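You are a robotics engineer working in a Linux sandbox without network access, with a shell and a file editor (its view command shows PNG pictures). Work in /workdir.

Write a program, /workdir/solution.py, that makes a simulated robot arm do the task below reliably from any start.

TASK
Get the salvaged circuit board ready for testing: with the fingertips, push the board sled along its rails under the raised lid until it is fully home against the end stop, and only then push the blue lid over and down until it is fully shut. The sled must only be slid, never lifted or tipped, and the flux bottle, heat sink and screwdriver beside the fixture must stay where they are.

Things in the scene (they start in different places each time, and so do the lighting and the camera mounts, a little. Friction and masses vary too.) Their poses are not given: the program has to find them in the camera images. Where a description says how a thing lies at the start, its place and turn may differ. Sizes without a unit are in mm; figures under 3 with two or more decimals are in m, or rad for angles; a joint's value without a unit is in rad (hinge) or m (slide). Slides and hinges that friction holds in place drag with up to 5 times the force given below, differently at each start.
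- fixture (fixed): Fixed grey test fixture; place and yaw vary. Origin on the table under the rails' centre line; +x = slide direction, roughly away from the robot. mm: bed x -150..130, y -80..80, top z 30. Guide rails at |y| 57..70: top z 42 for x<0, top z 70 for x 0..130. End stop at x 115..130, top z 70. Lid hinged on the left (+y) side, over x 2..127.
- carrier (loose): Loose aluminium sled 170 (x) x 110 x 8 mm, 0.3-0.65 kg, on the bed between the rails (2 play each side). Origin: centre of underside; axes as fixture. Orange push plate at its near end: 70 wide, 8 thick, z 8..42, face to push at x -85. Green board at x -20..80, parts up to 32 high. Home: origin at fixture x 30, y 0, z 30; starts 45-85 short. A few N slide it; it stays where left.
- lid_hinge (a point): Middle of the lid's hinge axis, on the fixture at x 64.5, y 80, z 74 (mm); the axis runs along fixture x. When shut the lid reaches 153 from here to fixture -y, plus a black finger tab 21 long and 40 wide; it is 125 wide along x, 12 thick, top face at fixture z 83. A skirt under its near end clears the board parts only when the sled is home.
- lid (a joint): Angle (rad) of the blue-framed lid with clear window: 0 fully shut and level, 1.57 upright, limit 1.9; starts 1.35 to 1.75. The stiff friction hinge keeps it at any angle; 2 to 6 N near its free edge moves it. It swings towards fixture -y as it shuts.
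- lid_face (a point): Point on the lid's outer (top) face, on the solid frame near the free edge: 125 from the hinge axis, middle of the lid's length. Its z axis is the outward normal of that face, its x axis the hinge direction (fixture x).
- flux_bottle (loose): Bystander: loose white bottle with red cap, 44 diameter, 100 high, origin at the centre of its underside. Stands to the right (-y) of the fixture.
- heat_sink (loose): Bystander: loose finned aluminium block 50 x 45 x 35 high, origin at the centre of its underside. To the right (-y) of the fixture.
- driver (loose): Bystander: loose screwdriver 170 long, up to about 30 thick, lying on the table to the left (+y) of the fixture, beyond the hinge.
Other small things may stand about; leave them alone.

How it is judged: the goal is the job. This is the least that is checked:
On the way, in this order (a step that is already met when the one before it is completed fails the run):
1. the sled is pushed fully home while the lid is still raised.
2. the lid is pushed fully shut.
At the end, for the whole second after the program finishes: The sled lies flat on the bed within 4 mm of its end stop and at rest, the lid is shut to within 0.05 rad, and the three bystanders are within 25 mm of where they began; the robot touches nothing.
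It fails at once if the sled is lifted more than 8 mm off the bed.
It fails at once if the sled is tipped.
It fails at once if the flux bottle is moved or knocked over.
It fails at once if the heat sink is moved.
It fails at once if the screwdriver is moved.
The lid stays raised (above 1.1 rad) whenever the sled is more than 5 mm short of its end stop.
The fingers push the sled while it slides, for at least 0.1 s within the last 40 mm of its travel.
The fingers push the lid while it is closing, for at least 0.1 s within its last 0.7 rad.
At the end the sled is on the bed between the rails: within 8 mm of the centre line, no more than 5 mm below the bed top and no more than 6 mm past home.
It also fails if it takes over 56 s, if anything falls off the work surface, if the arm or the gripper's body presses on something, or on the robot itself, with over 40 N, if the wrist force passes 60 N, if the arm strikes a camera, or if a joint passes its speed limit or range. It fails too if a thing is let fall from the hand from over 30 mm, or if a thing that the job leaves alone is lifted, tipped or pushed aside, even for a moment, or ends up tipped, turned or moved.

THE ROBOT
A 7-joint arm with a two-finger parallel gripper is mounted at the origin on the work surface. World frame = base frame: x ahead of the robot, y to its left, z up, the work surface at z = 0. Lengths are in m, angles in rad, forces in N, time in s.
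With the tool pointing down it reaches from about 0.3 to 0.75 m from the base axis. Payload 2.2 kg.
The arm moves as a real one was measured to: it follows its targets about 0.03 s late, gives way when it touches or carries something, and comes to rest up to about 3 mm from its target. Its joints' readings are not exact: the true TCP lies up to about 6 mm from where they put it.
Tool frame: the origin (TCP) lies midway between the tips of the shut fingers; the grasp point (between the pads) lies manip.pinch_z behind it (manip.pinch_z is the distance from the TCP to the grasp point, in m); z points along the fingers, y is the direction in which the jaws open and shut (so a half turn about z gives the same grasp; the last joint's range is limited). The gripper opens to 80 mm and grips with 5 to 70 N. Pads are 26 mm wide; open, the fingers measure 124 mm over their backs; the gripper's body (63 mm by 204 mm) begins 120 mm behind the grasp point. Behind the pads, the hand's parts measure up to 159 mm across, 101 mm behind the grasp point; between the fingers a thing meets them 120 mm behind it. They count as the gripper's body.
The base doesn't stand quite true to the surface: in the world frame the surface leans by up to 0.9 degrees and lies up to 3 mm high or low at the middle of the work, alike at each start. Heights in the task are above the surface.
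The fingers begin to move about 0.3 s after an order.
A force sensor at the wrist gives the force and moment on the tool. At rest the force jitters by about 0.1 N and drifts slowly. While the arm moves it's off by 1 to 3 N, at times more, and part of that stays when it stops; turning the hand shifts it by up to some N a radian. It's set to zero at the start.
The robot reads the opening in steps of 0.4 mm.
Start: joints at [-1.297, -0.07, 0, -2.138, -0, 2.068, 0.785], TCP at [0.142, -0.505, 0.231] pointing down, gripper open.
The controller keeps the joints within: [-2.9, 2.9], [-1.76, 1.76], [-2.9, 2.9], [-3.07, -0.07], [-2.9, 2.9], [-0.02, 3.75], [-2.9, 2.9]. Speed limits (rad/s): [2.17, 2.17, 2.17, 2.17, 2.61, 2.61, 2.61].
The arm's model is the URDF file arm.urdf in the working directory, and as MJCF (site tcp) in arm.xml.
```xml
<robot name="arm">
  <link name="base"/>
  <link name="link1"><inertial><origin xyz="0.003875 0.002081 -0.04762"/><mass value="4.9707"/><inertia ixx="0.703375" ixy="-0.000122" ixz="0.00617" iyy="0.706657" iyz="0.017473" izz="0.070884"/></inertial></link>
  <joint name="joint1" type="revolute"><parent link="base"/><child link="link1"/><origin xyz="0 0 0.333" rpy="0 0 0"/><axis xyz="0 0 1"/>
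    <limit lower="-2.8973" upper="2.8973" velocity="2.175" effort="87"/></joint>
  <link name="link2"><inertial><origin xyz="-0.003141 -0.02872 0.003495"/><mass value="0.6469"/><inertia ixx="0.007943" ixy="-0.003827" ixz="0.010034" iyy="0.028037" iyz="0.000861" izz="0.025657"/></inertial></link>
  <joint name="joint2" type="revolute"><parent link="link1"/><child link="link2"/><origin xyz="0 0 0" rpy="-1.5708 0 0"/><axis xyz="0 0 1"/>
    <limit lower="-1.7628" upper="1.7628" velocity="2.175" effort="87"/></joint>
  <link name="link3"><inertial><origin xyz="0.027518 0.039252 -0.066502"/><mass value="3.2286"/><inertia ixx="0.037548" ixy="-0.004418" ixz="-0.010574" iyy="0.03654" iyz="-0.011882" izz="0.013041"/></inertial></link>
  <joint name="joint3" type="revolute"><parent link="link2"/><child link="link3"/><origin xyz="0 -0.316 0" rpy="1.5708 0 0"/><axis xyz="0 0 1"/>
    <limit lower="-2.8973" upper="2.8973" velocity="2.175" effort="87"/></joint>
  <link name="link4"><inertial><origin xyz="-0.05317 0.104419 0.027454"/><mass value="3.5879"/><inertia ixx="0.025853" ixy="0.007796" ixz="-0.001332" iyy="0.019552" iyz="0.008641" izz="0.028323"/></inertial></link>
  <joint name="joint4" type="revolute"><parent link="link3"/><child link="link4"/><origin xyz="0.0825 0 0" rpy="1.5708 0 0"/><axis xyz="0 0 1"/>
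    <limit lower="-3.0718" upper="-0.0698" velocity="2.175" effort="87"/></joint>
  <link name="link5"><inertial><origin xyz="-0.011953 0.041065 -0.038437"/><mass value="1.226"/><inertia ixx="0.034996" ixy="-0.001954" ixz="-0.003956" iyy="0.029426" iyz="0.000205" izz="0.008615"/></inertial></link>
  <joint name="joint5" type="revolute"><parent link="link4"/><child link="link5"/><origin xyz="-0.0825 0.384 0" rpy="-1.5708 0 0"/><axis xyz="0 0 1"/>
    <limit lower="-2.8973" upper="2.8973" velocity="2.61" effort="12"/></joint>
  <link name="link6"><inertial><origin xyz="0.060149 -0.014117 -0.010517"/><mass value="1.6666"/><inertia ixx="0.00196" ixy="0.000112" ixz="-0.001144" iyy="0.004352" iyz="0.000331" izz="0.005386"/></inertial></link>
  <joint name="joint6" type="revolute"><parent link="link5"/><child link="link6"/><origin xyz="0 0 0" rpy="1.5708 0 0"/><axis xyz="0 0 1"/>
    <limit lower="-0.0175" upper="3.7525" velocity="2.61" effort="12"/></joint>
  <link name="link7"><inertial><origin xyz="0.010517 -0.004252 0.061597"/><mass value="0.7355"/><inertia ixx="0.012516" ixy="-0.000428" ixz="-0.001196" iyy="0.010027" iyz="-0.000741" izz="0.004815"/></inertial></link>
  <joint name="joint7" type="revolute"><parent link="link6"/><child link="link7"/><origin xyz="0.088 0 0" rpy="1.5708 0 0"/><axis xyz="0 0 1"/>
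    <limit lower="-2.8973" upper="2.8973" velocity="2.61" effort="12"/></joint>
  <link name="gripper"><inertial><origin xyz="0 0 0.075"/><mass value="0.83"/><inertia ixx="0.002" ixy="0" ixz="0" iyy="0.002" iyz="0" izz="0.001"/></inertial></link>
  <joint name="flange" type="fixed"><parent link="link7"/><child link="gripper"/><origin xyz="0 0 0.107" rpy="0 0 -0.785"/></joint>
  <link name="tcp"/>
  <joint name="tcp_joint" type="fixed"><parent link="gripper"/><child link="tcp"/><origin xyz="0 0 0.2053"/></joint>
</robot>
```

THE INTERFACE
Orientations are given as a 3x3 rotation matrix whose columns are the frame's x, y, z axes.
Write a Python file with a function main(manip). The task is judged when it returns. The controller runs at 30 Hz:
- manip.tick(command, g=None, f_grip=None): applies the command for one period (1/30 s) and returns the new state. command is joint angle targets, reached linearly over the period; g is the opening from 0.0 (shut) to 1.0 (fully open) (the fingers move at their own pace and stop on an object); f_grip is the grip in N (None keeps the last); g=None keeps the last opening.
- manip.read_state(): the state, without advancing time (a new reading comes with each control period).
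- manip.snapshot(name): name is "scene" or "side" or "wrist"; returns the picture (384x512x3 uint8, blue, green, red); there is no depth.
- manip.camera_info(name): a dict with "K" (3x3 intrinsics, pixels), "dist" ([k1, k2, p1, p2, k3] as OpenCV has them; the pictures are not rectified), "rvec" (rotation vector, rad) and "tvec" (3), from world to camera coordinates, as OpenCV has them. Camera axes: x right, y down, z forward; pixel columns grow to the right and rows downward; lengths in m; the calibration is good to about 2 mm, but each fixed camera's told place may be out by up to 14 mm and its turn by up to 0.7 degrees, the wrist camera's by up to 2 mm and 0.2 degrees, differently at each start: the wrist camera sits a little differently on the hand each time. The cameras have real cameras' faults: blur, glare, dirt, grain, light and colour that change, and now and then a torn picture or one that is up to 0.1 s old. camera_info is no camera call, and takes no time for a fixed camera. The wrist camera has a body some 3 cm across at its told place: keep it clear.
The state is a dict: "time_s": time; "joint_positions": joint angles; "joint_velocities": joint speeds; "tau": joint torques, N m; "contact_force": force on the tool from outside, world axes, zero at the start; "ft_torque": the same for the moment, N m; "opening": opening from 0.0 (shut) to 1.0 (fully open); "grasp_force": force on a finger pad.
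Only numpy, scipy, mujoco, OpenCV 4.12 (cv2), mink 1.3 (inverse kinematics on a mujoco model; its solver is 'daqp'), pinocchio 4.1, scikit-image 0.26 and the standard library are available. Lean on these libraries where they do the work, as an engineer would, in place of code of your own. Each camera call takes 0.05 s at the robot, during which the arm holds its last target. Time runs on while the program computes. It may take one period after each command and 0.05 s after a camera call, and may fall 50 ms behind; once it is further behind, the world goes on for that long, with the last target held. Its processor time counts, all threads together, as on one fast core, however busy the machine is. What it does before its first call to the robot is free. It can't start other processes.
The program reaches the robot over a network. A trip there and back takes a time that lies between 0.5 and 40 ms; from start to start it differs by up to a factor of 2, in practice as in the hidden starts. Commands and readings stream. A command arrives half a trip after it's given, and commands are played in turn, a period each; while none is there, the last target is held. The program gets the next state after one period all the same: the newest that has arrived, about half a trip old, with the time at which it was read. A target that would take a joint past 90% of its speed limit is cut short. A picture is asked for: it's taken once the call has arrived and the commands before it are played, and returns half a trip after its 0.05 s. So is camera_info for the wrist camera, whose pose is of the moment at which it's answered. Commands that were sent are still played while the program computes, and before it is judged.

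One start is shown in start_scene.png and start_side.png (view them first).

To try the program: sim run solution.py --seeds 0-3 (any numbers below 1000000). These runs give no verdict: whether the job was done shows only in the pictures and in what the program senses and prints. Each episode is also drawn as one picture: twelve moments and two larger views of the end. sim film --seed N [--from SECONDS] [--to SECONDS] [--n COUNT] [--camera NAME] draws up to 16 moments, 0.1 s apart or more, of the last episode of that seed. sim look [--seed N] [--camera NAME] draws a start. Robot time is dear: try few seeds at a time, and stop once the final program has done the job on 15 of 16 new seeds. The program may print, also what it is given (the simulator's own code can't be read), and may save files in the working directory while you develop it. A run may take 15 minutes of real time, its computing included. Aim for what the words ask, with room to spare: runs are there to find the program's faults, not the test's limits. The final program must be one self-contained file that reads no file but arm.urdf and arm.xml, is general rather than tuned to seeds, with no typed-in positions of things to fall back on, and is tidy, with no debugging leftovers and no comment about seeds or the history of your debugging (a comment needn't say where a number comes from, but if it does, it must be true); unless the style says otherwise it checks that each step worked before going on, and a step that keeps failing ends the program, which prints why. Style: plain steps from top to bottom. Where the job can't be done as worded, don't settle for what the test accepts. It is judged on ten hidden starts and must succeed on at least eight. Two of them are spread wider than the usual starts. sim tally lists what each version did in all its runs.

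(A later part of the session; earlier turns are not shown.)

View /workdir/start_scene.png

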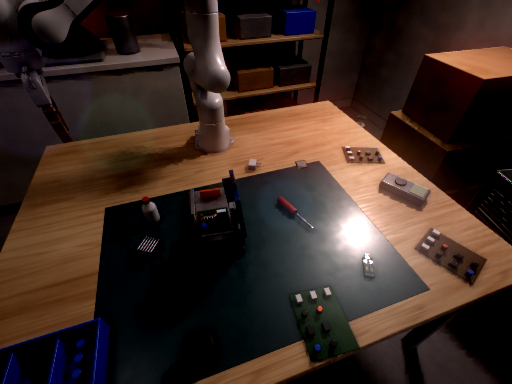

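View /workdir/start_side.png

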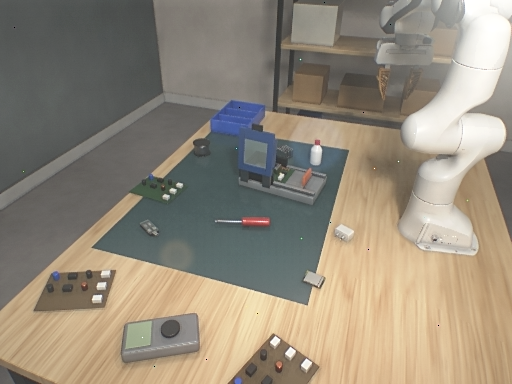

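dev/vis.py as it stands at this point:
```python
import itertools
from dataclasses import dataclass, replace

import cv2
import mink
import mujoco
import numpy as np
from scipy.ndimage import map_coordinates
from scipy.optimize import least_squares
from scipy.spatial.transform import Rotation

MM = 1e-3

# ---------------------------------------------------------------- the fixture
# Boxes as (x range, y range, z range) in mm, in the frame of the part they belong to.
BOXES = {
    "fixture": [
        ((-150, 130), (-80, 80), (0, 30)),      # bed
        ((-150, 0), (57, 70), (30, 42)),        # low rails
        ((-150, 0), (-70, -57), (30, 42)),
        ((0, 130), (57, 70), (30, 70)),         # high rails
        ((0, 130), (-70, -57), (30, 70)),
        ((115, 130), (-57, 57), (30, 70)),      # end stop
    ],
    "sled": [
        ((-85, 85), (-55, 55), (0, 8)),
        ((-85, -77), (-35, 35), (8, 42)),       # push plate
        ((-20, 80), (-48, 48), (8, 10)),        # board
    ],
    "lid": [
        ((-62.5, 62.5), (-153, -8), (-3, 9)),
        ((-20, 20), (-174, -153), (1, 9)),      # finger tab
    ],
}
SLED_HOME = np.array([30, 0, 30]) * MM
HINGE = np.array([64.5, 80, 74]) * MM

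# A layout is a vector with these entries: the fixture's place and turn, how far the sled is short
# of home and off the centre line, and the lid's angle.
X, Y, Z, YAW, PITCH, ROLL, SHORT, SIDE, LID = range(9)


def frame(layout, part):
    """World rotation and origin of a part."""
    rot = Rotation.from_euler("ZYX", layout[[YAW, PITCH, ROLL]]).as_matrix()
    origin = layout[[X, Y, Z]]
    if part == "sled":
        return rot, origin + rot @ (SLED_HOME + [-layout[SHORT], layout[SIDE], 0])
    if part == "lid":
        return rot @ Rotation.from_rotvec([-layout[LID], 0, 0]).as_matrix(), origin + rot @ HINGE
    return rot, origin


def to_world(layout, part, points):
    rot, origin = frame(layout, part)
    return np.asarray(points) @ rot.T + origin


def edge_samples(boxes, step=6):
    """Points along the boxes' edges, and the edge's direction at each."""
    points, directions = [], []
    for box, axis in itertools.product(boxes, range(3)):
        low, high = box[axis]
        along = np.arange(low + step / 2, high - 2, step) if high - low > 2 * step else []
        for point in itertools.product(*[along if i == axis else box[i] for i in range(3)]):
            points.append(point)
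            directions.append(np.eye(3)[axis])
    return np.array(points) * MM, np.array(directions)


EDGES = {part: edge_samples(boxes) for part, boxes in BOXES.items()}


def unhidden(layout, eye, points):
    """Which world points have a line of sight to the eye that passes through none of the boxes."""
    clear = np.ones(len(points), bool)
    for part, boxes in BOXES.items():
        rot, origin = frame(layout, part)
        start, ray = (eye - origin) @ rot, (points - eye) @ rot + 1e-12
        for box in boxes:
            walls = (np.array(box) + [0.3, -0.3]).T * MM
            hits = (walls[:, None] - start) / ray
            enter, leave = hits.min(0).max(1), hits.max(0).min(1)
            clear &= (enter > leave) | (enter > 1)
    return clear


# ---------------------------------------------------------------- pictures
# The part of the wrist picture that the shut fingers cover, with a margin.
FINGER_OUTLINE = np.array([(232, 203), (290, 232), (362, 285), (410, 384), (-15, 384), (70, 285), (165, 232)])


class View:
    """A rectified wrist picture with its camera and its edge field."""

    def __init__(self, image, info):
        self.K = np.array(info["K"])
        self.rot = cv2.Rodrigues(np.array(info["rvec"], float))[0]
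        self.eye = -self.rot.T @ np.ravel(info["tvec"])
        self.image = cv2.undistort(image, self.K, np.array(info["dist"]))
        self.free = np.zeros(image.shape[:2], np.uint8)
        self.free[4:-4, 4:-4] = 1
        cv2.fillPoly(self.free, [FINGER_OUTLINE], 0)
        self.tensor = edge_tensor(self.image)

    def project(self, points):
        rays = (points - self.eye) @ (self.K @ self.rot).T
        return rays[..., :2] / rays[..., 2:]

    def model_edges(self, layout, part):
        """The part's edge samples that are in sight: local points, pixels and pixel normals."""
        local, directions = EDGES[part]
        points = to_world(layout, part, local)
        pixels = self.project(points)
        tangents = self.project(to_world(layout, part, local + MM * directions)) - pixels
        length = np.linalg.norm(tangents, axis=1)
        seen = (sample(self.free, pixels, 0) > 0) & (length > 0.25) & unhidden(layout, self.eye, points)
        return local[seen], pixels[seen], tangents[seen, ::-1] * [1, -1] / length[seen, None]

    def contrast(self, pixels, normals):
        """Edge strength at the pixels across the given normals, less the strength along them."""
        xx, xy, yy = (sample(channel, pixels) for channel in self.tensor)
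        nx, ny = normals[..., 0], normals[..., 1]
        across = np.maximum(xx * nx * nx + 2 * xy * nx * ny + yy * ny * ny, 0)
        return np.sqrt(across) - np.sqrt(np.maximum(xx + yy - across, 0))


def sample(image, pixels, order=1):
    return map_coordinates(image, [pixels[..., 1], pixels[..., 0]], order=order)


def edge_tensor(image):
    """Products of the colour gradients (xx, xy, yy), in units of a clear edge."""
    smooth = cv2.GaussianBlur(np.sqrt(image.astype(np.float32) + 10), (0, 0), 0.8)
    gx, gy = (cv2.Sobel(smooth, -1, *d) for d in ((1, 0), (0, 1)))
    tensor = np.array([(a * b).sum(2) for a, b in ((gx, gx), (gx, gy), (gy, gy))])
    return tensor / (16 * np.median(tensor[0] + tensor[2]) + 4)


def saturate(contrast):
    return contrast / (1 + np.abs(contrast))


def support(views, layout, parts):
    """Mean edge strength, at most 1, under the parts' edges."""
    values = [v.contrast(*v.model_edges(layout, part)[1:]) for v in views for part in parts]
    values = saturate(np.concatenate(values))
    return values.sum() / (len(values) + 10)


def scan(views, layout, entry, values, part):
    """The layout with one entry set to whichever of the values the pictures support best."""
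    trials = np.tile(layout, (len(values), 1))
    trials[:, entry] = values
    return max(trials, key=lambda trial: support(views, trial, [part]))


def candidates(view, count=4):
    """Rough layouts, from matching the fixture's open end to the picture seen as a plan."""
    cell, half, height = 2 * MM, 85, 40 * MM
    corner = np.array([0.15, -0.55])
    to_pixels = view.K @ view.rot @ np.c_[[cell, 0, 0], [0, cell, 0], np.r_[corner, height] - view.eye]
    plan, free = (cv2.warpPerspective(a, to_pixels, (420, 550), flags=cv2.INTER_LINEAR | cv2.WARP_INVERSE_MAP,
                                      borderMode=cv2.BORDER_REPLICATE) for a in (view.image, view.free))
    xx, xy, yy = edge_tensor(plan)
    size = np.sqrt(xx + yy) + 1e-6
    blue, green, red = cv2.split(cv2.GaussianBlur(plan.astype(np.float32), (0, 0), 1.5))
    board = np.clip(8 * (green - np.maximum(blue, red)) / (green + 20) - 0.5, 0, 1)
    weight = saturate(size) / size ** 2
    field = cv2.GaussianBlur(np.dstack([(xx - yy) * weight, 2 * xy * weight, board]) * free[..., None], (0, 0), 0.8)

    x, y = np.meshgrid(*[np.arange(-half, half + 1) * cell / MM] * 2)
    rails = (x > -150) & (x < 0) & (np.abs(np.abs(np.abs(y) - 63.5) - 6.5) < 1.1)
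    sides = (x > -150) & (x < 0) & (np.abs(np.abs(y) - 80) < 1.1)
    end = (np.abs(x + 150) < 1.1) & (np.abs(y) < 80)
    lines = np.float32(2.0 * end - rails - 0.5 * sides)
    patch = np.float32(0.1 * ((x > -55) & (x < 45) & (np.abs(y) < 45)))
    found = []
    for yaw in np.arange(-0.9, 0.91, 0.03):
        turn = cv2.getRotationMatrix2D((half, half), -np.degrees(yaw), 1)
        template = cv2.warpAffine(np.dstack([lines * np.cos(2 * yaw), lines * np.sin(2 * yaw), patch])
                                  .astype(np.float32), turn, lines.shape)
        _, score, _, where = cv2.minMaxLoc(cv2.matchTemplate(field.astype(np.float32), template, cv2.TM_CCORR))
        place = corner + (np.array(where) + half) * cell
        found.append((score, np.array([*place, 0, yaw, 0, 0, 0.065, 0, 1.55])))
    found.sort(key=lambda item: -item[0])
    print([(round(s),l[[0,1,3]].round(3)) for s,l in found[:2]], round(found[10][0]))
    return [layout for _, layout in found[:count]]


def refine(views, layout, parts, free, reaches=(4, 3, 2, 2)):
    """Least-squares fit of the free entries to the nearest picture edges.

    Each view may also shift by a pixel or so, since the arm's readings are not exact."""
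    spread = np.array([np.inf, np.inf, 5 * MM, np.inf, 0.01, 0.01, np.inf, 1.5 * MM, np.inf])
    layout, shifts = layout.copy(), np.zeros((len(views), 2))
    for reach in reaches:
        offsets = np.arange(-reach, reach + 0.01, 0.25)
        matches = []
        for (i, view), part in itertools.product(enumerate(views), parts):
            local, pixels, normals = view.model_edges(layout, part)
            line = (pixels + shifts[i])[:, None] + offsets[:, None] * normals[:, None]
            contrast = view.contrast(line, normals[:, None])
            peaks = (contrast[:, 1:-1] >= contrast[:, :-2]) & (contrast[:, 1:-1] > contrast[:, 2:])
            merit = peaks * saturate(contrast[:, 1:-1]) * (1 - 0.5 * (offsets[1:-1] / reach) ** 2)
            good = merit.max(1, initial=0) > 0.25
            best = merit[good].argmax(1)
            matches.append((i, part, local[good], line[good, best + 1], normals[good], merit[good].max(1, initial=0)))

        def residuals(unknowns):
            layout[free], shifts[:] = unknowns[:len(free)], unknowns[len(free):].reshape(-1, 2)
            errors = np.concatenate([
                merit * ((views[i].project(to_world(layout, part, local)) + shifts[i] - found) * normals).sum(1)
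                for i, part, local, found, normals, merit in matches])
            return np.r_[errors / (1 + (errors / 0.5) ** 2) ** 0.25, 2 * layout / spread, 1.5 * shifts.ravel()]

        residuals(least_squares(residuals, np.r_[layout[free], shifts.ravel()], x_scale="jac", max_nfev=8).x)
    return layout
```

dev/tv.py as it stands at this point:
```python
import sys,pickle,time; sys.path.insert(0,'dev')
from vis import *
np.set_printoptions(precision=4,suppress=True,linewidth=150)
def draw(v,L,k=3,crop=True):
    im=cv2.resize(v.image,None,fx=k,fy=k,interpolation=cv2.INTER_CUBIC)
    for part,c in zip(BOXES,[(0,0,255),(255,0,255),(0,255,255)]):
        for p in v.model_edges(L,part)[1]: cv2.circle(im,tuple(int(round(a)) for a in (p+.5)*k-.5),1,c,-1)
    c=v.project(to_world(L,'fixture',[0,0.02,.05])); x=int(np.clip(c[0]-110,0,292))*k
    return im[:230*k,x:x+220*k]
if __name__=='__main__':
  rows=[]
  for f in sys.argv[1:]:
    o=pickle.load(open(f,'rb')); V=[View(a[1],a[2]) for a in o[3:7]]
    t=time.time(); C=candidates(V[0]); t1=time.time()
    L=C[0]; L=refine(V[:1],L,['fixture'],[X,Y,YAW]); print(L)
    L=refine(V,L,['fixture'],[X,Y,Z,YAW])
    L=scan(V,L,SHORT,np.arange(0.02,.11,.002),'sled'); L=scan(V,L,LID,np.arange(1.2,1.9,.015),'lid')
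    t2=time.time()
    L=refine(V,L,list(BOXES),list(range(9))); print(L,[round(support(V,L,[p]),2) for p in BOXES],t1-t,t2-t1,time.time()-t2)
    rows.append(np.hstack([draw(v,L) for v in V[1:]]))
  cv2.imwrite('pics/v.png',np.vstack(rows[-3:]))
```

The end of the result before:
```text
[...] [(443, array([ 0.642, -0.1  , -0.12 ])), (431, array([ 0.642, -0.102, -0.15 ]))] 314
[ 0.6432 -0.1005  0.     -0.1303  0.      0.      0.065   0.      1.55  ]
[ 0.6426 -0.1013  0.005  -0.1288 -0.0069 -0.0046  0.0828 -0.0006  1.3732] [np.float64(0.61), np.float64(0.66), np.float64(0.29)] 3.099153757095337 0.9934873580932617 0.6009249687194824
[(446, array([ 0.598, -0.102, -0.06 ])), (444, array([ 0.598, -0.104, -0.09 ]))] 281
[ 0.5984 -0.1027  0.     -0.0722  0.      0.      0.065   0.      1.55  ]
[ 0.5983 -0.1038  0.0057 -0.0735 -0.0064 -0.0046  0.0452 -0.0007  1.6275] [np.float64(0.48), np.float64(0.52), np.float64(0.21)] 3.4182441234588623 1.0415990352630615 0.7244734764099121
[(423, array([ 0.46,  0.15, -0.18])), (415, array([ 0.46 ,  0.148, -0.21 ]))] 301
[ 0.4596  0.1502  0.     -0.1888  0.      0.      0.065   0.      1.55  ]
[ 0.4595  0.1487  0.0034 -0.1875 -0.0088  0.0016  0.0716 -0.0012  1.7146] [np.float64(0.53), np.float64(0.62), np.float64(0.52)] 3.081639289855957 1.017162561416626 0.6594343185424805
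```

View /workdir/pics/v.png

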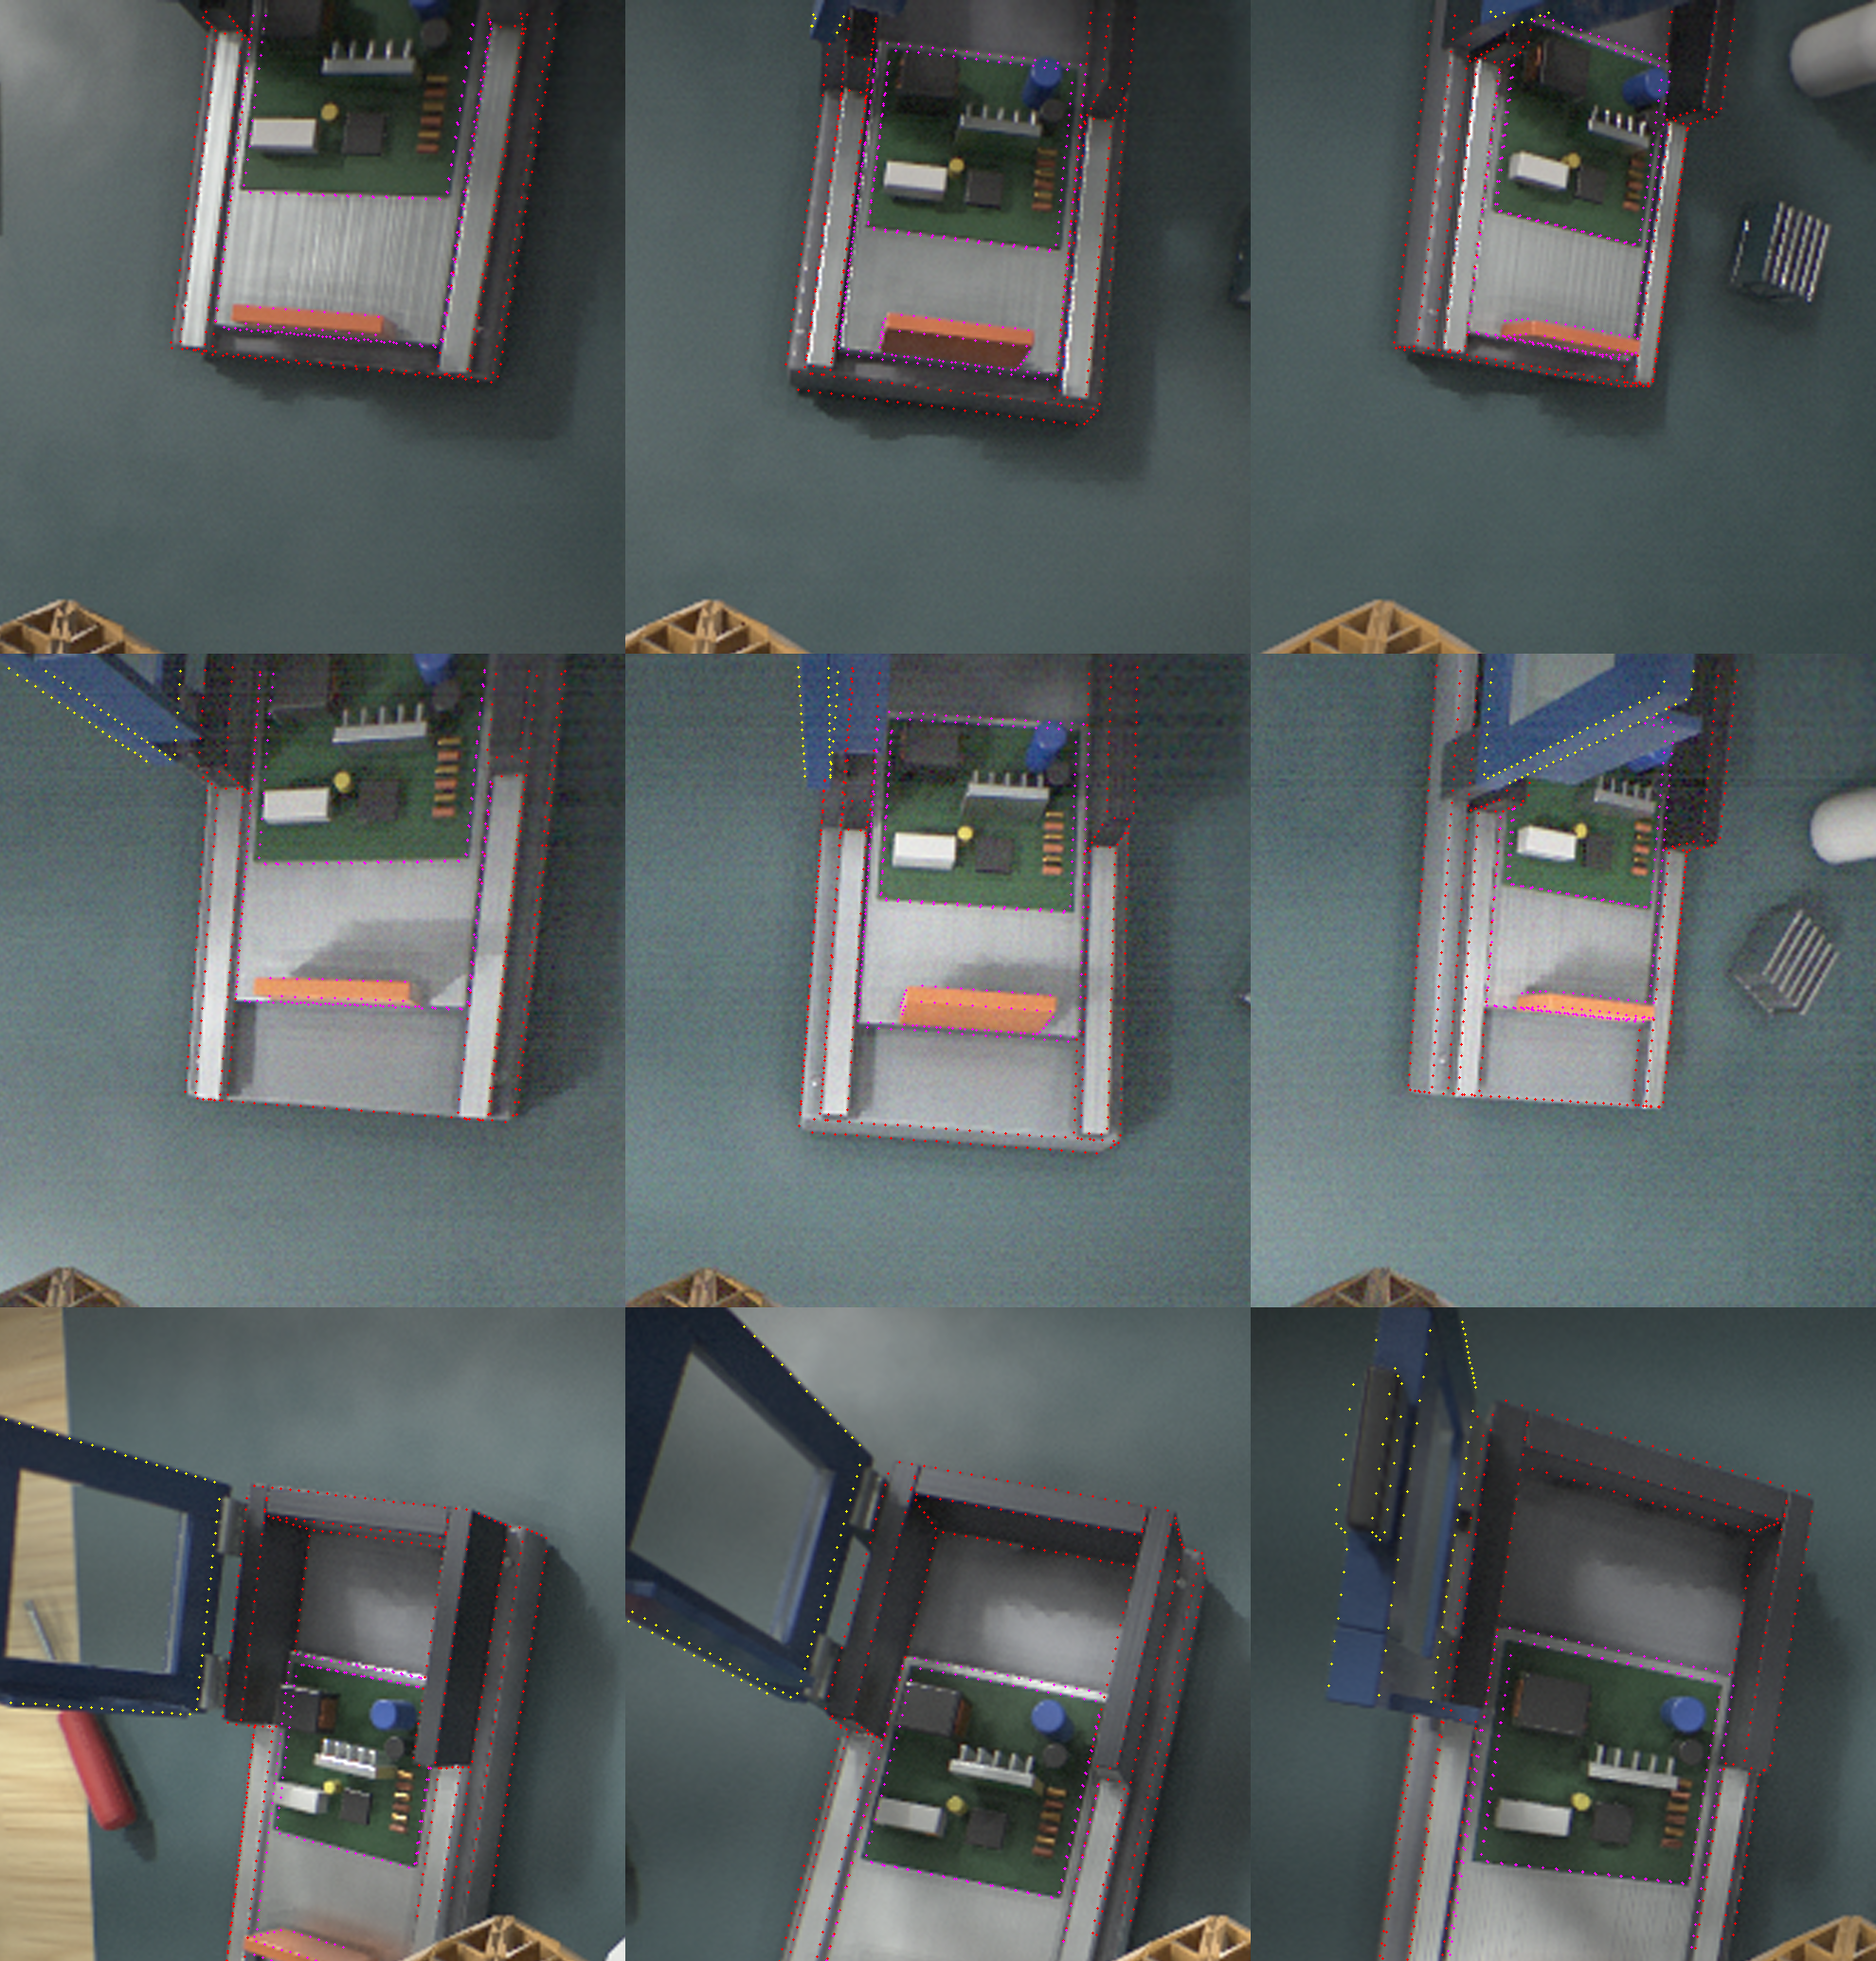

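```bash
cd /workdir; python - <<'E'
v=open('dev/vis.py').read()
v=v.replace("from dataclasses import dataclass, replace\n","")
v='''"""Push the board sled home, then push the lid shut.

The wrist camera finds the fixture, the sled and the lid by fitting a box model to the edges in its
pictures. Both pushes end on the wrist force, and each is then checked in fresh pictures.
"""
'''+v
a=v.index("def candidates"); b=v.index("def refine")
v=v[:a]+'''def rough_layout(view):
    """Match the fixture's open end and the green board to the picture, seen as a plan of the table."""
    cell, half, height = 3 * MM, 55, 40 * MM
    corner, shape = np.array([0.15, -0.48]), (320, 256)
    to_pixels = view.K @ view.rot @ np.c_[[cell, 0, 0], [0, cell, 0], np.r_[corner, height] - view.eye]
    plan, free = (cv2.warpPerspective(a, to_pixels, shape[::-1], flags=cv2.INTER_LINEAR | cv2.WARP_INVERSE_MAP,
                                      borderMode=cv2.BORDER_REPLICATE) for a in (view.image, view.free))
    xx, xy, yy = edge_tensor(plan)
    size = np.sqrt(xx + yy) + 1e-6
    weight = saturate(size) / size ** 2
    blue, green, red = cv2.split(cv2.GaussianBlur(plan.astype(np.float32), (0, 0), 1))
    greenness = np.clip(8 * (green - np.maximum(blue, red)) / (green + 20) - 0.5, 0, 1)
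    spectrum = rfft2(np.array([(xx - yy) * weight, 2 * xy * weight, greenness]) * free)

    def line(distance):
        return np.maximum(1 - np.abs(distance) * MM / cell, 0)

    u, v = np.meshgrid(*[np.arange(-half, half + 1, dtype=np.float32) * cell / MM] * 2)
    found = []
    for yaw in np.arange(-1.0, 1.01, 0.025):
        x, y = u * np.cos(yaw) + v * np.sin(yaw), np.abs(v * np.cos(yaw) - u * np.sin(yaw))
        lengthwise = (line(y - 57) + line(y - 70) + 0.5 * line(y - 80)) * ((x > -150) & (x < 0))
        lines = 2 * line(x + 150) * (y < 80) - lengthwise
        board = 0.15 * ((x > -55) & (x < 45) & (y < 45))
        template = np.float32([lines * np.cos(2 * yaw), lines * np.sin(2 * yaw), board])
        scores = irfft2((spectrum * rfft2(template, shape).conj()).sum(0))
        _, score, _, where = cv2.minMaxLoc(scores[:-2 * half, :-2 * half])
        found.append((score, *(corner + (np.array(where) + half) * cell), yaw))
    layout = np.zeros(9)
    layout[[X, Y, YAW]] = max(found)[1:]
    layout[[SHORT, LID]] = 65 * MM, np.pi / 2
    return refine([view], layout, ["fixture"], [X, Y, YAW])


'''+v[b:]
v=v.replace("from scipy.ndimage","from scipy.fft import irfft2, rfft2\nfrom scipy.ndimage")
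v=v.replace("import Rotation","import Rotation, Slerp")
v=v.replace("MM = 1e-3\n",'''MM = 1e-3
RATE = 30
TRIES = 3


class Failure(Exception):
    """A step that could not be done."""

''')
v+='''

# ---------------------------------------------------------------- the arm
def ease(duration):
    """Fractions of a smooth move, one for each control period."""
    t = np.linspace(0, 1, int(duration * RATE) + 2)[1:]
    return t * t * (3 - 2 * t)


def pointing(direction, ahead):
    """Tool orientation with the fingers along a direction and the camera side facing ahead."""
    z = direction / np.linalg.norm(direction)
    y = np.cross(z, ahead)
    y /= np.linalg.norm(y)
    return np.c_[np.cross(y, z), y, z]


class Arm:
    POSTURE = np.array([0, 0, 0, -2.0, 0, 2.1, 0.785])

    def __init__(self, manip):
        model = mujoco.MjModel.from_xml_path("arm.xml")
        self.ik, self.fk = mink.Configuration(model), mink.Configuration(model)
        self.tool = mink.FrameTask("tcp", "site", position_cost=1.0, orientation_cost=0.3, lm_damping=0.1)
        self.posture = mink.PostureTask(model, cost=0.003)
        self.posture.set_target(self.POSTURE)
        self.limits = [mink.ConfigurationLimit(model, min_distance_from_limits=0.08)]
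        self.manip = manip
        self.state = manip.read_state()
        self.target = np.array(self.state["joint_positions"])
        info = manip.camera_info("wrist")
        eye = -cv2.Rodrigues(np.array(info["rvec"], float))[0].T @ np.ravel(info["tvec"])
        tip, rot = self.pose(self.target)
        self.eye_in_tool = (eye - tip) @ rot

    def pose(self, joints):
        self.fk.update(np.array(joints))
        pose = self.fk.get_transform_frame_to_world("tcp", "site")
        return pose.translation(), pose.rotation().as_matrix()

    def tip(self):
        return self.pose(self.state["joint_positions"])[0]

    def force(self):
        return np.array(self.state["contact_force"])

    def solve(self, tip, rot, seed, steps=3):
        self.ik.update(seed)
        self.tool.set_target(mink.SE3.from_rotation_and_translation(mink.SO3.from_matrix(rot), tip))
        for _ in range(steps):
            step = mink.solve_ik(self.ik, [self.tool, self.posture], 1.0, "daqp", limits=self.limits)
            self.ik.integrate_inplace(step, 1.0)
        return self.ik.q

    def send(self, joints):
        self.target = joints
        self.state = self.manip.tick(joints, g=0.0, f_grip=60)

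    def step(self, tip, rot):
        """One control period towards a nearby tool pose."""
        joints = self.solve(tip, rot, self.target)
        if np.linalg.norm(self.pose(joints)[0] - tip) > 5 * MM:
            raise Failure(f"the arm cannot reach {tip.round(3)}")
        self.send(joints)

    def rest(self, duration):
        """Hold still, and return the force felt at the end."""
        forces = []
        for _ in range(round(duration * RATE)):
            self.send(self.target)
            forces.append(self.force())
        return np.mean(forces[-3:], axis=0)

    def swing(self, tip, rot):
        """Move in joint space, well above the things on the table."""
        start, goal = self.target, self.solve(tip, rot, self.POSTURE, steps=40)
        for fraction in ease(0.5 + np.abs(goal - start).max() / 0.9):
            self.send(start + fraction * (goal - start))

    def move(self, tip, rot=None, speed=0.25, guard=np.inf):
        """Move the fingertips in a straight line; back out and fail if they meet the guard force."""
        start, start_rot = self.pose(self.target)
        turn = Slerp([0, 1], Rotation.from_matrix([start_rot, start_rot if rot is None else rot]))
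        angle = (turn(0).inv() * turn(1)).magnitude()
        calm = self.force()
        for fraction in ease(0.3 + max(np.linalg.norm(tip - start) / speed, angle / 0.8)):
            self.step(start + fraction * (tip - start), turn(fraction).as_matrix())
            if np.linalg.norm(self.force() - calm) > guard:
                self.move(start, start_rot)
                raise Failure("the fingers met something on their way in")

    def look(self, eye, spot, ahead):
        """A view of a spot from the given place; the median of three pictures drops grain and tears."""
        rot = pointing(spot - eye, ahead)
        self.swing(eye - rot @ self.eye_in_tool, rot)
        self.rest(0.3)
        image = np.sort([self.manip.snapshot("wrist") for _ in range(3)], axis=0)[1]
        return View(image, self.manip.camera_info("wrist"))


# ---------------------------------------------------------------- the steps
# Camera places (eye, spot) that between them cover the arm's working area, in the world frame.
SURVEY = [((0.50, 0, 0.75), (0.54, 0, 0)), ((0.48, -0.15, 0.72), (0.56, -0.15, 0)),
          ((0.45, 0.15, 0.72), (0.48, 0.15, 0))]
# Camera places in the fixture's frame.
FROM_LEFT, FROM_RIGHT = (-0.07, 0.22, 0.56), (-0.07, -0.10, 0.54)
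FROM_FRONT = (-0.17, -0.05, 0.50)
MIN_SUPPORT = 0.25

FINGER_HALF_WIDTH = 13 * MM
SLED_PUSH_POINT = np.array([-85, 0, 18]) * MM   # low on the plate, so that the sled does not tip
SLED_SEAT_FORCE = 9.0
HOME_TOLERANCE = 2.5 * MM

LID_PUSH_POINT = np.array([0, -135, 9]) * MM    # on the solid frame beyond the window
LID_SEAT_FORCE = 8.0                            # on top of the hinge's drag
LID_MAX_FORCE = 45.0
SHUT_TOLERANCE = 0.03


def look_at_fixture(arm, layout, eye):
    eye, spot = to_world(layout, "fixture", [eye, (0.0, 0.02, 0.05)])
    return arm.look(eye, spot, frame(layout, "fixture")[0][:, 0])


def find_layout(arm):
    """Find the fixture from high up, then measure it, the sled and the lid from both sides."""
    for eye, spot in SURVEY:
        overview = arm.look(np.array(eye), np.array(spot), [1, 0, 0])
        layout = rough_layout(overview)
        if support([overview], layout, ["fixture"]) < MIN_SUPPORT:
            continue
        views = [overview] + [look_at_fixture(arm, layout, eye) for eye in (FROM_LEFT, FROM_RIGHT)]
        layout = refine(views, layout, ["fixture"], [X, Y, Z, YAW])
        layout = scan(views, layout, SHORT, np.arange(0.02, 0.11, 0.002), "sled")
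        layout = scan(views, layout, LID, np.arange(1.15, 1.91, 0.015), "lid")
        layout = refine(views, layout, list(BOXES), list(range(9)))
        if all(support(views, layout, [part]) > MIN_SUPPORT for part in BOXES):
            return layout
    raise Failure("the fixture, the sled and the lid were not all found in the pictures")


def measure(arm, layout, part, entry, values, eyes):
    """The layout with one part's position measured afresh."""
    views = []
    for eye in eyes:
        views.append(look_at_fixture(arm, layout, eye))
        seen = refine(views, layout, ["fixture"], [X, Y, Z])
        seen = scan(views, seen, entry, values, part)
        seen = refine(views, seen, ["fixture", part], [X, Y, Z, entry], reaches=(2, 2))
        if support(views, seen, [part]) > MIN_SUPPORT:
            return np.where(np.arange(len(layout)) == entry, seen, layout)
    raise Failure(f"the {part} could not be made out in the pictures")


def push_sled(arm, layout):
    """Lower the shut fingers behind the push plate and slide the sled until the end stop pushes back."""
    ahead, _, up = frame(layout, "fixture")[0].T
    rot = pointing(0.2 * ahead - up, ahead)     # leaning back keeps the hand and camera off the lid
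    gap = 15 * MM
    start = to_world(layout, "sled", SLED_PUSH_POINT) - (FINGER_HALF_WIDTH + gap) * ahead
    home = gap + layout[SHORT]
    arm.move(start + 0.06 * up, rot)
    arm.move(start, speed=0.08, guard=10)
    calm = arm.rest(0.25)

    travel = 0.0
    while (calm - arm.force()) @ ahead < SLED_SEAT_FORCE + 5 * (travel < home - 12 * MM):
        if travel > home + 25 * MM:
            break
        sliding = gap + 3 * MM < travel < home - 8 * MM
        travel += (0.04 if sliding else 0.015) / RATE
        arm.step(start + travel * ahead, rot)
    arm.rest(0.15)

    clear = start + (travel - 20 * MM) * ahead
    arm.move(clear, speed=0.08)
    arm.move(clear + 0.24 * up)


def lid_push_pose(layout, angle, offset=(0, 0, 0)):
    """Tool pose at the push point of the lid at an angle; the fingers lean clear of its face and tab."""
    layout = np.r_[layout[:LID], angle]
    ahead, left, up = frame(layout, "fixture")[0].T
    lean = 0.45 * max(angle, 0)
    tip = to_world(layout, "lid", LID_PUSH_POINT + offset)
    outward = np.clip(2 * (np.linalg.norm(layout[[X, Y]]) - 0.58), 0, 0.3)   # lengthens the reach
    return tip, pointing(outward * ahead - np.sin(lean) * left - np.cos(lean) * up, ahead)


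def push_lid(arm, layout):
    """Bring the fingertips behind the lid and follow its arc until it presses on the fixture."""
    radius = -LID_PUSH_POINT[1]
    angle = layout[LID] + 20 * MM / radius
    above = (0, -0.10, 0) if angle > 1 else (0, 0, 0.08)
    arm.move(*lid_push_pose(layout, angle, above))
    arm.move(*lid_push_pose(layout, angle), speed=0.12, guard=10)
    calm = arm.rest(0.25)

    drags, speed = [], 0.0
    while angle > -0.3:
        normal = frame(np.r_[layout[:LID], angle], "lid")[0][:, 2]
        force = arm.force() - calm
        reached = angle + (arm.tip() - lid_push_pose(layout, angle)[0]) @ normal / radius
        if reached > 0.12 or not drags:
            drags.append(force @ normal)
        elif force @ normal > np.median(drags[-20:]) + LID_SEAT_FORCE:
            break
        if np.linalg.norm(force) > LID_MAX_FORCE:
            break
        swinging = 0.18 < reached < layout[LID] - 0.02
        speed += np.clip((0.45 if swinging else 0.12) - speed, -0.04, 0.04)
        angle -= speed / RATE
        arm.step(*lid_push_pose(layout, angle))
    arm.rest(0.15)

    clear = lid_push_pose(layout, max(angle, 0), (0, 0, 0.04))[0]
    arm.move(clear, speed=0.08)
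    arm.move(np.r_[clear[:2], 0.30])


def do_job(arm):
    layout = find_layout(arm)
    print(f"fixture at {layout[[X, Y, Z]].round(3)} m, yaw {layout[YAW]:.2f} rad; "
          f"sled {layout[SHORT] / MM:.0f} mm short; lid at {layout[LID]:.2f} rad")

    for _ in range(TRIES):
        push_sled(arm, layout)
        layout = measure(arm, layout, "sled", SHORT, np.arange(-0.004, 0.1, 0.002), (FROM_RIGHT, FROM_FRONT))
        print(f"sled pushed: {layout[SHORT] / MM:.1f} mm short of home")
        if layout[SHORT] < HOME_TOLERANCE:
            break
    else:
        raise Failure("the sled does not go home, so the lid is left raised")

    for _ in range(TRIES):
        push_lid(arm, layout)
        layout = measure(arm, layout, "lid", LID, np.arange(-0.04, 1.9, 0.02), (FROM_FRONT, FROM_RIGHT))
        print(f"lid pushed: {layout[LID]:.3f} rad from shut")
        if layout[LID] < SHUT_TOLERANCE:
            break
    else:
        raise Failure("the lid does not shut")


def main(manip):
    try:
        do_job(Arm(manip))
        print("done: the sled is home and the lid is shut")
    except Failure as failure:
        print(f"stopped: {failure}")
'''
open('solution.py','w').write(v)
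E
sed -i 's/from vis import \*/sys.path.insert(0,"."); from solution import */; s/C=candidates(V\[0\])/C=[rough_layout(V[0])]/' dev/tv.py
OMP_NUM_THREADS=1 python dev/tv.py data/probe_[0-4].pkl
cat > dev/reach.py <<'E'
import sys,pickle,itertools; sys.path.insert(0,'.')
import solution as S, numpy as np
from solution import *
np.set_printoptions(precision=2,suppress=True,linewidth=150)
o=pickle.load(open('data/probe_1.pkl','rb'))
class Fake:
    def __init__(s): s.q=[np.array(o[2][3]['joint_positions'])]
    def read_state(s): return dict(joint_positions=s.q[-1],contact_force=np.zeros(3),time_s=len(s.q)/30)
    def tick(s,q,**k): s.q.append(q); return s.read_state()
    def camera_info(s,n): return o[2][2]
    def snapshot(s,n): return o[2][1]
S.View=lambda *a:None
for x,y,yaw in itertools.product([.42,.69],[-.22,.22],[-.6,0,.6]):
    m=Fake(); a=Arm(m); L=np.array([x,y,0,yaw,0,0,.09,0,1.8]); err=''
    try:
        a.look(*map(np.array,SURVEY[0]),[1,0,0]); look_at_fixture(a,L,FROM_LEFT); look_at_fixture(a,L,FROM_RIGHT)
        push_sled(a,L); look_at_fixture(a,L,FROM_RIGHT); push_lid(a,L); look_at_fixture(a,L,FROM_FRONT)
    except Failure as e: err=str(e)
    q=np.array(m.q); print(x,y,yaw,'T %.1f'%(len(q)/30),'v %.2f'%(abs(np.diff(q,axis=0)).max()*30),q.min(0),q.max(0),err)
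E
python dev/reach.py
```

```text
[ 0.6098 -0.0998  0.     -0.2904  0.      0.      0.065   0.      1.5708]
[ 0.6096 -0.0997  0.0055 -0.2878 -0.0063 -0.0025  0.0523 -0.0001  1.5676] [np.float64(0.67), np.float64(0.68), np.float64(0.38)] 0.25482892990112305 0.6690175533294678 0.42929816246032715
[ 0.5986 -0.0307  0.     -0.2466  0.      0.      0.065   0.      1.5708]
[ 0.5984 -0.0322  0.0038 -0.2478 -0.0089 -0.0033  0.0611  0.0003  1.703 ] [np.float64(0.62), np.float64(0.64), np.float64(0.34)] 0.35636472702026367 1.4389638900756836 0.7538814544677734
[ 0.6432 -0.1005  0.     -0.1303  0.      0.      0.065   0.      1.5708]
[ 0.6426 -0.1013  0.005  -0.1289 -0.0069 -0.0045  0.0828 -0.0006  1.3734] [np.float64(0.61), np.float64(0.66), np.float64(0.29)] 0.2481215000152588 0.8437035083770752 0.6156854629516602
[ 0.5984 -0.1027  0.     -0.0724  0.      0.      0.065   0.      1.5708]
[ 0.5983 -0.1038  0.0057 -0.0735 -0.0065 -0.0046  0.0452 -0.0007  1.6275] [np.float64(0.48), np.float64(0.52), np.float64(0.21)] 0.26584887504577637 1.0261361598968506 0.7305357456207275
[ 0.4596  0.1502  0.     -0.189   0.      0.      0.065   0.      1.5708]
[ 0.4595  0.1487  0.0034 -0.1875 -0.0088  0.0016  0.0716 -0.0012  1.7146] [np.float64(0.53), np.float64(0.62), np.float64(0.52)] 0.27801084518432617 1.0106816291809082 1.027942180633545
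0.42 -0.22 -0.6 T 6.7 v 12.34 [-1.3  -1.68 -1.19 -2.99 -1.37  1.28  0.78] [ 0.65 -0.07  0.23 -1.47  0.03  2.26  1.87] the arm cannot reach [ 0.28 -0.12  0.12]
0.42 -0.22 0 T 33.4 v 5.18 [-1.3  -0.97 -1.23 -2.99 -1.01  1.28 -0.02] [ 0.17  0.3   0.23 -1.47  0.28  2.87  1.54] 
0.42 -0.22 0.6 T 34.0 v 1.31 [-1.3  -1.38 -0.84 -2.97 -1.04  1.28 -1.05] [ 0.08  0.28  0.36 -1.47  0.42  2.65  1.22] 
0.42 0.22 -0.6 T 19.8 v 7.14 [-1.3  -0.88 -0.15 -2.66 -0.42  0.94  0.78] [ 0.9   0.83  0.8  -0.63  0.33  2.65  2.62] the arm cannot reach [0.51 0.31 0.31]
0.42 0.22 0 T 18.6 v 5.01 [-1.3  -0.93 -0.35 -2.99 -0.46  0.99  0.78] [ 1.07  0.92  1.23 -0.64  1.01  2.87  1.84] the arm cannot reach [0.47 0.38 0.29]
0.42 0.22 0.6 T 6.9 v 8.80 [-1.3  -1.68 -0.09 -2.99 -0.05  1.28 -0.34] [ 0.44 -0.07  1.2  -1.47  1.39  2.27  1.06] the arm cannot reach [0.28 0.12 0.11]
0.69 -0.22 -0.6 T 18.5 v 4.39 [-1.3  -0.24 -0.28 -2.38 -0.29  1.23  0.78] [ 0.25  0.82  0.02 -0.58  0.21  2.77  1.34] the arm cannot reach [ 0.75 -0.14  0.31]
0.69 -0.22 0 T 33.0 v 1.30 [-1.3  -0.24 -0.36 -2.37 -0.92  1.28  0.14] [ 0.4   0.8   0.07 -1.11  0.31  2.76  1.34] 
0.69 -0.22 0.6 T 34.5 v 2.16 [-1.3  -0.45 -0.18 -2.33 -1.66  1.25 -0.6 ] [ 0.01  0.9   0.19 -0.67  0.43  2.9   1.51] 
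0.69 0.22 -0.6 T 17.7 v 6.81 [-1.3  -0.24 -0.15 -2.14 -0.27  1.28  0.78] [ 0.69  0.77  0.23 -0.66  0.03  2.48  2.17] the arm cannot reach [0.68 0.28 0.33]
0.69 0.22 0 T 18.7 v 5.41 [-1.3  -0.24 -0.2  -2.37 -0.38  1.19  0.78] [ 0.83  0.87  0.19 -0.54  0.23  2.76  1.41] the arm cannot reach [0.69 0.32 0.31]
0.69 0.22 0.6 T 32.9 v 1.37 [-1.3  -0.24 -0.05 -2.38 -1.03  1.28  0.11] [ 0.84  0.8   0.37 -1.12  0.36  2.77  1.39]
```

```bash
cd /workdir; python - <<'E'
v=open('solution.py').read()
def rep(a,b):
    global v
    assert v.count(a)==1,a
    v=v.replace(a,b)
rep('''    rot = pointing(0.2 * ahead - up, ahead)     # leaning back keeps the hand and camera off the lid
''','')
rep('''    home = gap + layout[SHORT]
    arm.move(start + 0.06 * up, rot)
''','''    home = gap + layout[SHORT]

    def pose(travel):
        """The hand leans back from the lid, except where that would fold the arm too tightly."""
        tip = start + travel * ahead
        lean = np.clip(2 * (np.linalg.norm(tip[:2]) - 0.33), -0.15, 0.15)
        return tip, pointing(lean * ahead - up, ahead)

    arm.move(start + 0.06 * up, pose(0)[1])
''')
rep("arm.step(start + travel * ahead, rot)","arm.step(*pose(travel))")
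rep("lean = 0.45 * max","lean = 0.36 * max")
rep("    outward = np.clip(2 * (np.linalg.norm(layout[[X, Y]]) - 0.58), 0, 0.3)   # lengthens the reach\n",
"""    farthest = to_world(layout, "fixture", HINGE + [0, 0.15, 0])
    outward = np.clip(3 * (np.linalg.norm(farthest[:2]) - 0.57), 0, 0.6)   # lengthens the reach
""")
rep("(0, -0.10, 0) if","(0, -0.07, 0) if")
open('solution.py','w').write(v)
E
sed -i 's/\[.42,.69\],\[-.22,.22\],\[-.6,0,.6\]/[.43,.55,.68],[-.2,.2],[-.55,0,.55]/' dev/reach.py; python dev/reach.py
```

```text
0.43 -0.2 -0.55 T 32.5 v 1.26 [-1.3  -1.28 -0.28 -2.97 -0.57  1.28  0.72] [ 0.26  0.36  0.26 -1.47  0.11  2.85  1.59] 
0.43 -0.2 0 T 32.8 v 1.31 [-1.3  -1.   -0.5  -2.94 -0.74  1.28  0.14] [ 0.12  0.29  0.19 -1.47  0.16  2.82  1.41] 
0.43 -0.2 0.55 T 33.3 v 1.38 [-1.3  -1.34 -0.79 -2.84 -0.8   1.28 -0.8 ] [ 0.04  0.29  0.29 -1.47  0.3   2.68  1.03] 
0.43 0.2 -0.55 T 33.5 v 2.11 [-1.3  -0.9  -0.35 -2.73 -0.98  1.09  0.78] [ 0.89  1.03  0.71 -0.55  0.32  2.79  2.55] 
0.43 0.2 0 T 32.7 v 1.62 [-1.3  -1.24  0.   -2.94 -0.65  1.28  0.78] [ 0.89  0.51  0.55 -1.38  0.28  2.92  1.8 ] 
0.43 0.2 0.55 T 32.7 v 1.42 [-1.3  -1.17 -0.11 -2.97 -0.69  1.28  0.34] [ 0.76  0.28  0.55 -1.47  0.21  2.85  1.55] 
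0.55 -0.2 -0.55 T 32.0 v 1.16 [-1.3  -0.8  -0.38 -2.81 -0.77  1.28  0.78] [ 0.36  0.49  0.08 -1.47  0.12  3.13  1.66] 
0.55 -0.2 0 T 32.5 v 1.36 [-1.3  -0.66 -0.45 -2.77 -0.82  1.28  0.14] [ 0.22  0.49  0.17 -1.47  0.2   2.81  1.38] 
0.55 -0.2 0.55 T 33.1 v 1.59 [-1.3  -0.9  -0.54 -2.57 -0.98  1.28 -0.7 ] [ 0.02  0.57  0.22 -1.39  0.32  2.61  1.11] 
0.55 0.2 -0.55 T 19.0 v 5.21 [-1.3  -0.52 -0.35 -2.46 -0.49  1.28  0.78] [ 0.98  0.99  0.46 -0.59  0.22  2.61  2.27] the arm cannot reach [0.66 0.29 0.27]
0.55 0.2 0 T 32.4 v 1.60 [-1.3  -0.79 -0.51 -2.77 -0.87  1.28  0.78] [ 0.88  0.58  0.35 -1.36  0.26  3.22  1.8 ] 
0.55 0.2 0.55 T 32.2 v 1.49 [-1.3  -0.69 -0.14 -2.81 -0.91  1.28  0.26] [ 0.67  0.44  0.49 -1.47  0.27  2.84  1.51] 
0.68 -0.2 -0.55 T 32.4 v 1.28 [-1.3  -0.37 -0.45 -2.4  -0.61  1.28  0.78] [ 0.36  0.98  0.02 -0.79  0.21  3.09  1.52] 
0.68 -0.2 0 T 32.0 v 1.60 [-1.3  -0.26 -0.36 -2.39 -1.08  1.28  0.19] [ 0.26  0.69  0.25 -1.47  0.31  2.89  1.51] 
0.68 -0.2 0.55 T 31.9 v 1.84 [-1.3  -0.47 -0.11 -2.28 -1.05  1.28 -0.47] [ 0.1   0.91  0.11 -0.58  0.22  2.57  1.07] the arm cannot reach [ 0.76 -0.21  0.28]
0.68 0.2 -0.55 T 19.4 v 4.50 [-1.3  -0.24 -0.18 -2.14 -0.68  1.11  0.78] [ 0.63  1.03  0.39 -0.17  0.08  2.51  2.04] the arm cannot reach [0.71 0.27 0.3 ]
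0.68 0.2 0 T 32.7 v 1.45 [-1.3  -0.37 -0.35 -2.39 -0.75  1.28  0.78] [ 0.86  1.05  0.2  -0.64  0.24  3.09  1.6 ] 
0.68 0.2 0.55 T 31.9 v 1.72 [-1.3  -0.26 -0.08 -2.4  -1.18  1.28  0.16] [ 0.6   0.71  0.38 -1.47  0.34  2.93  1.56]
```

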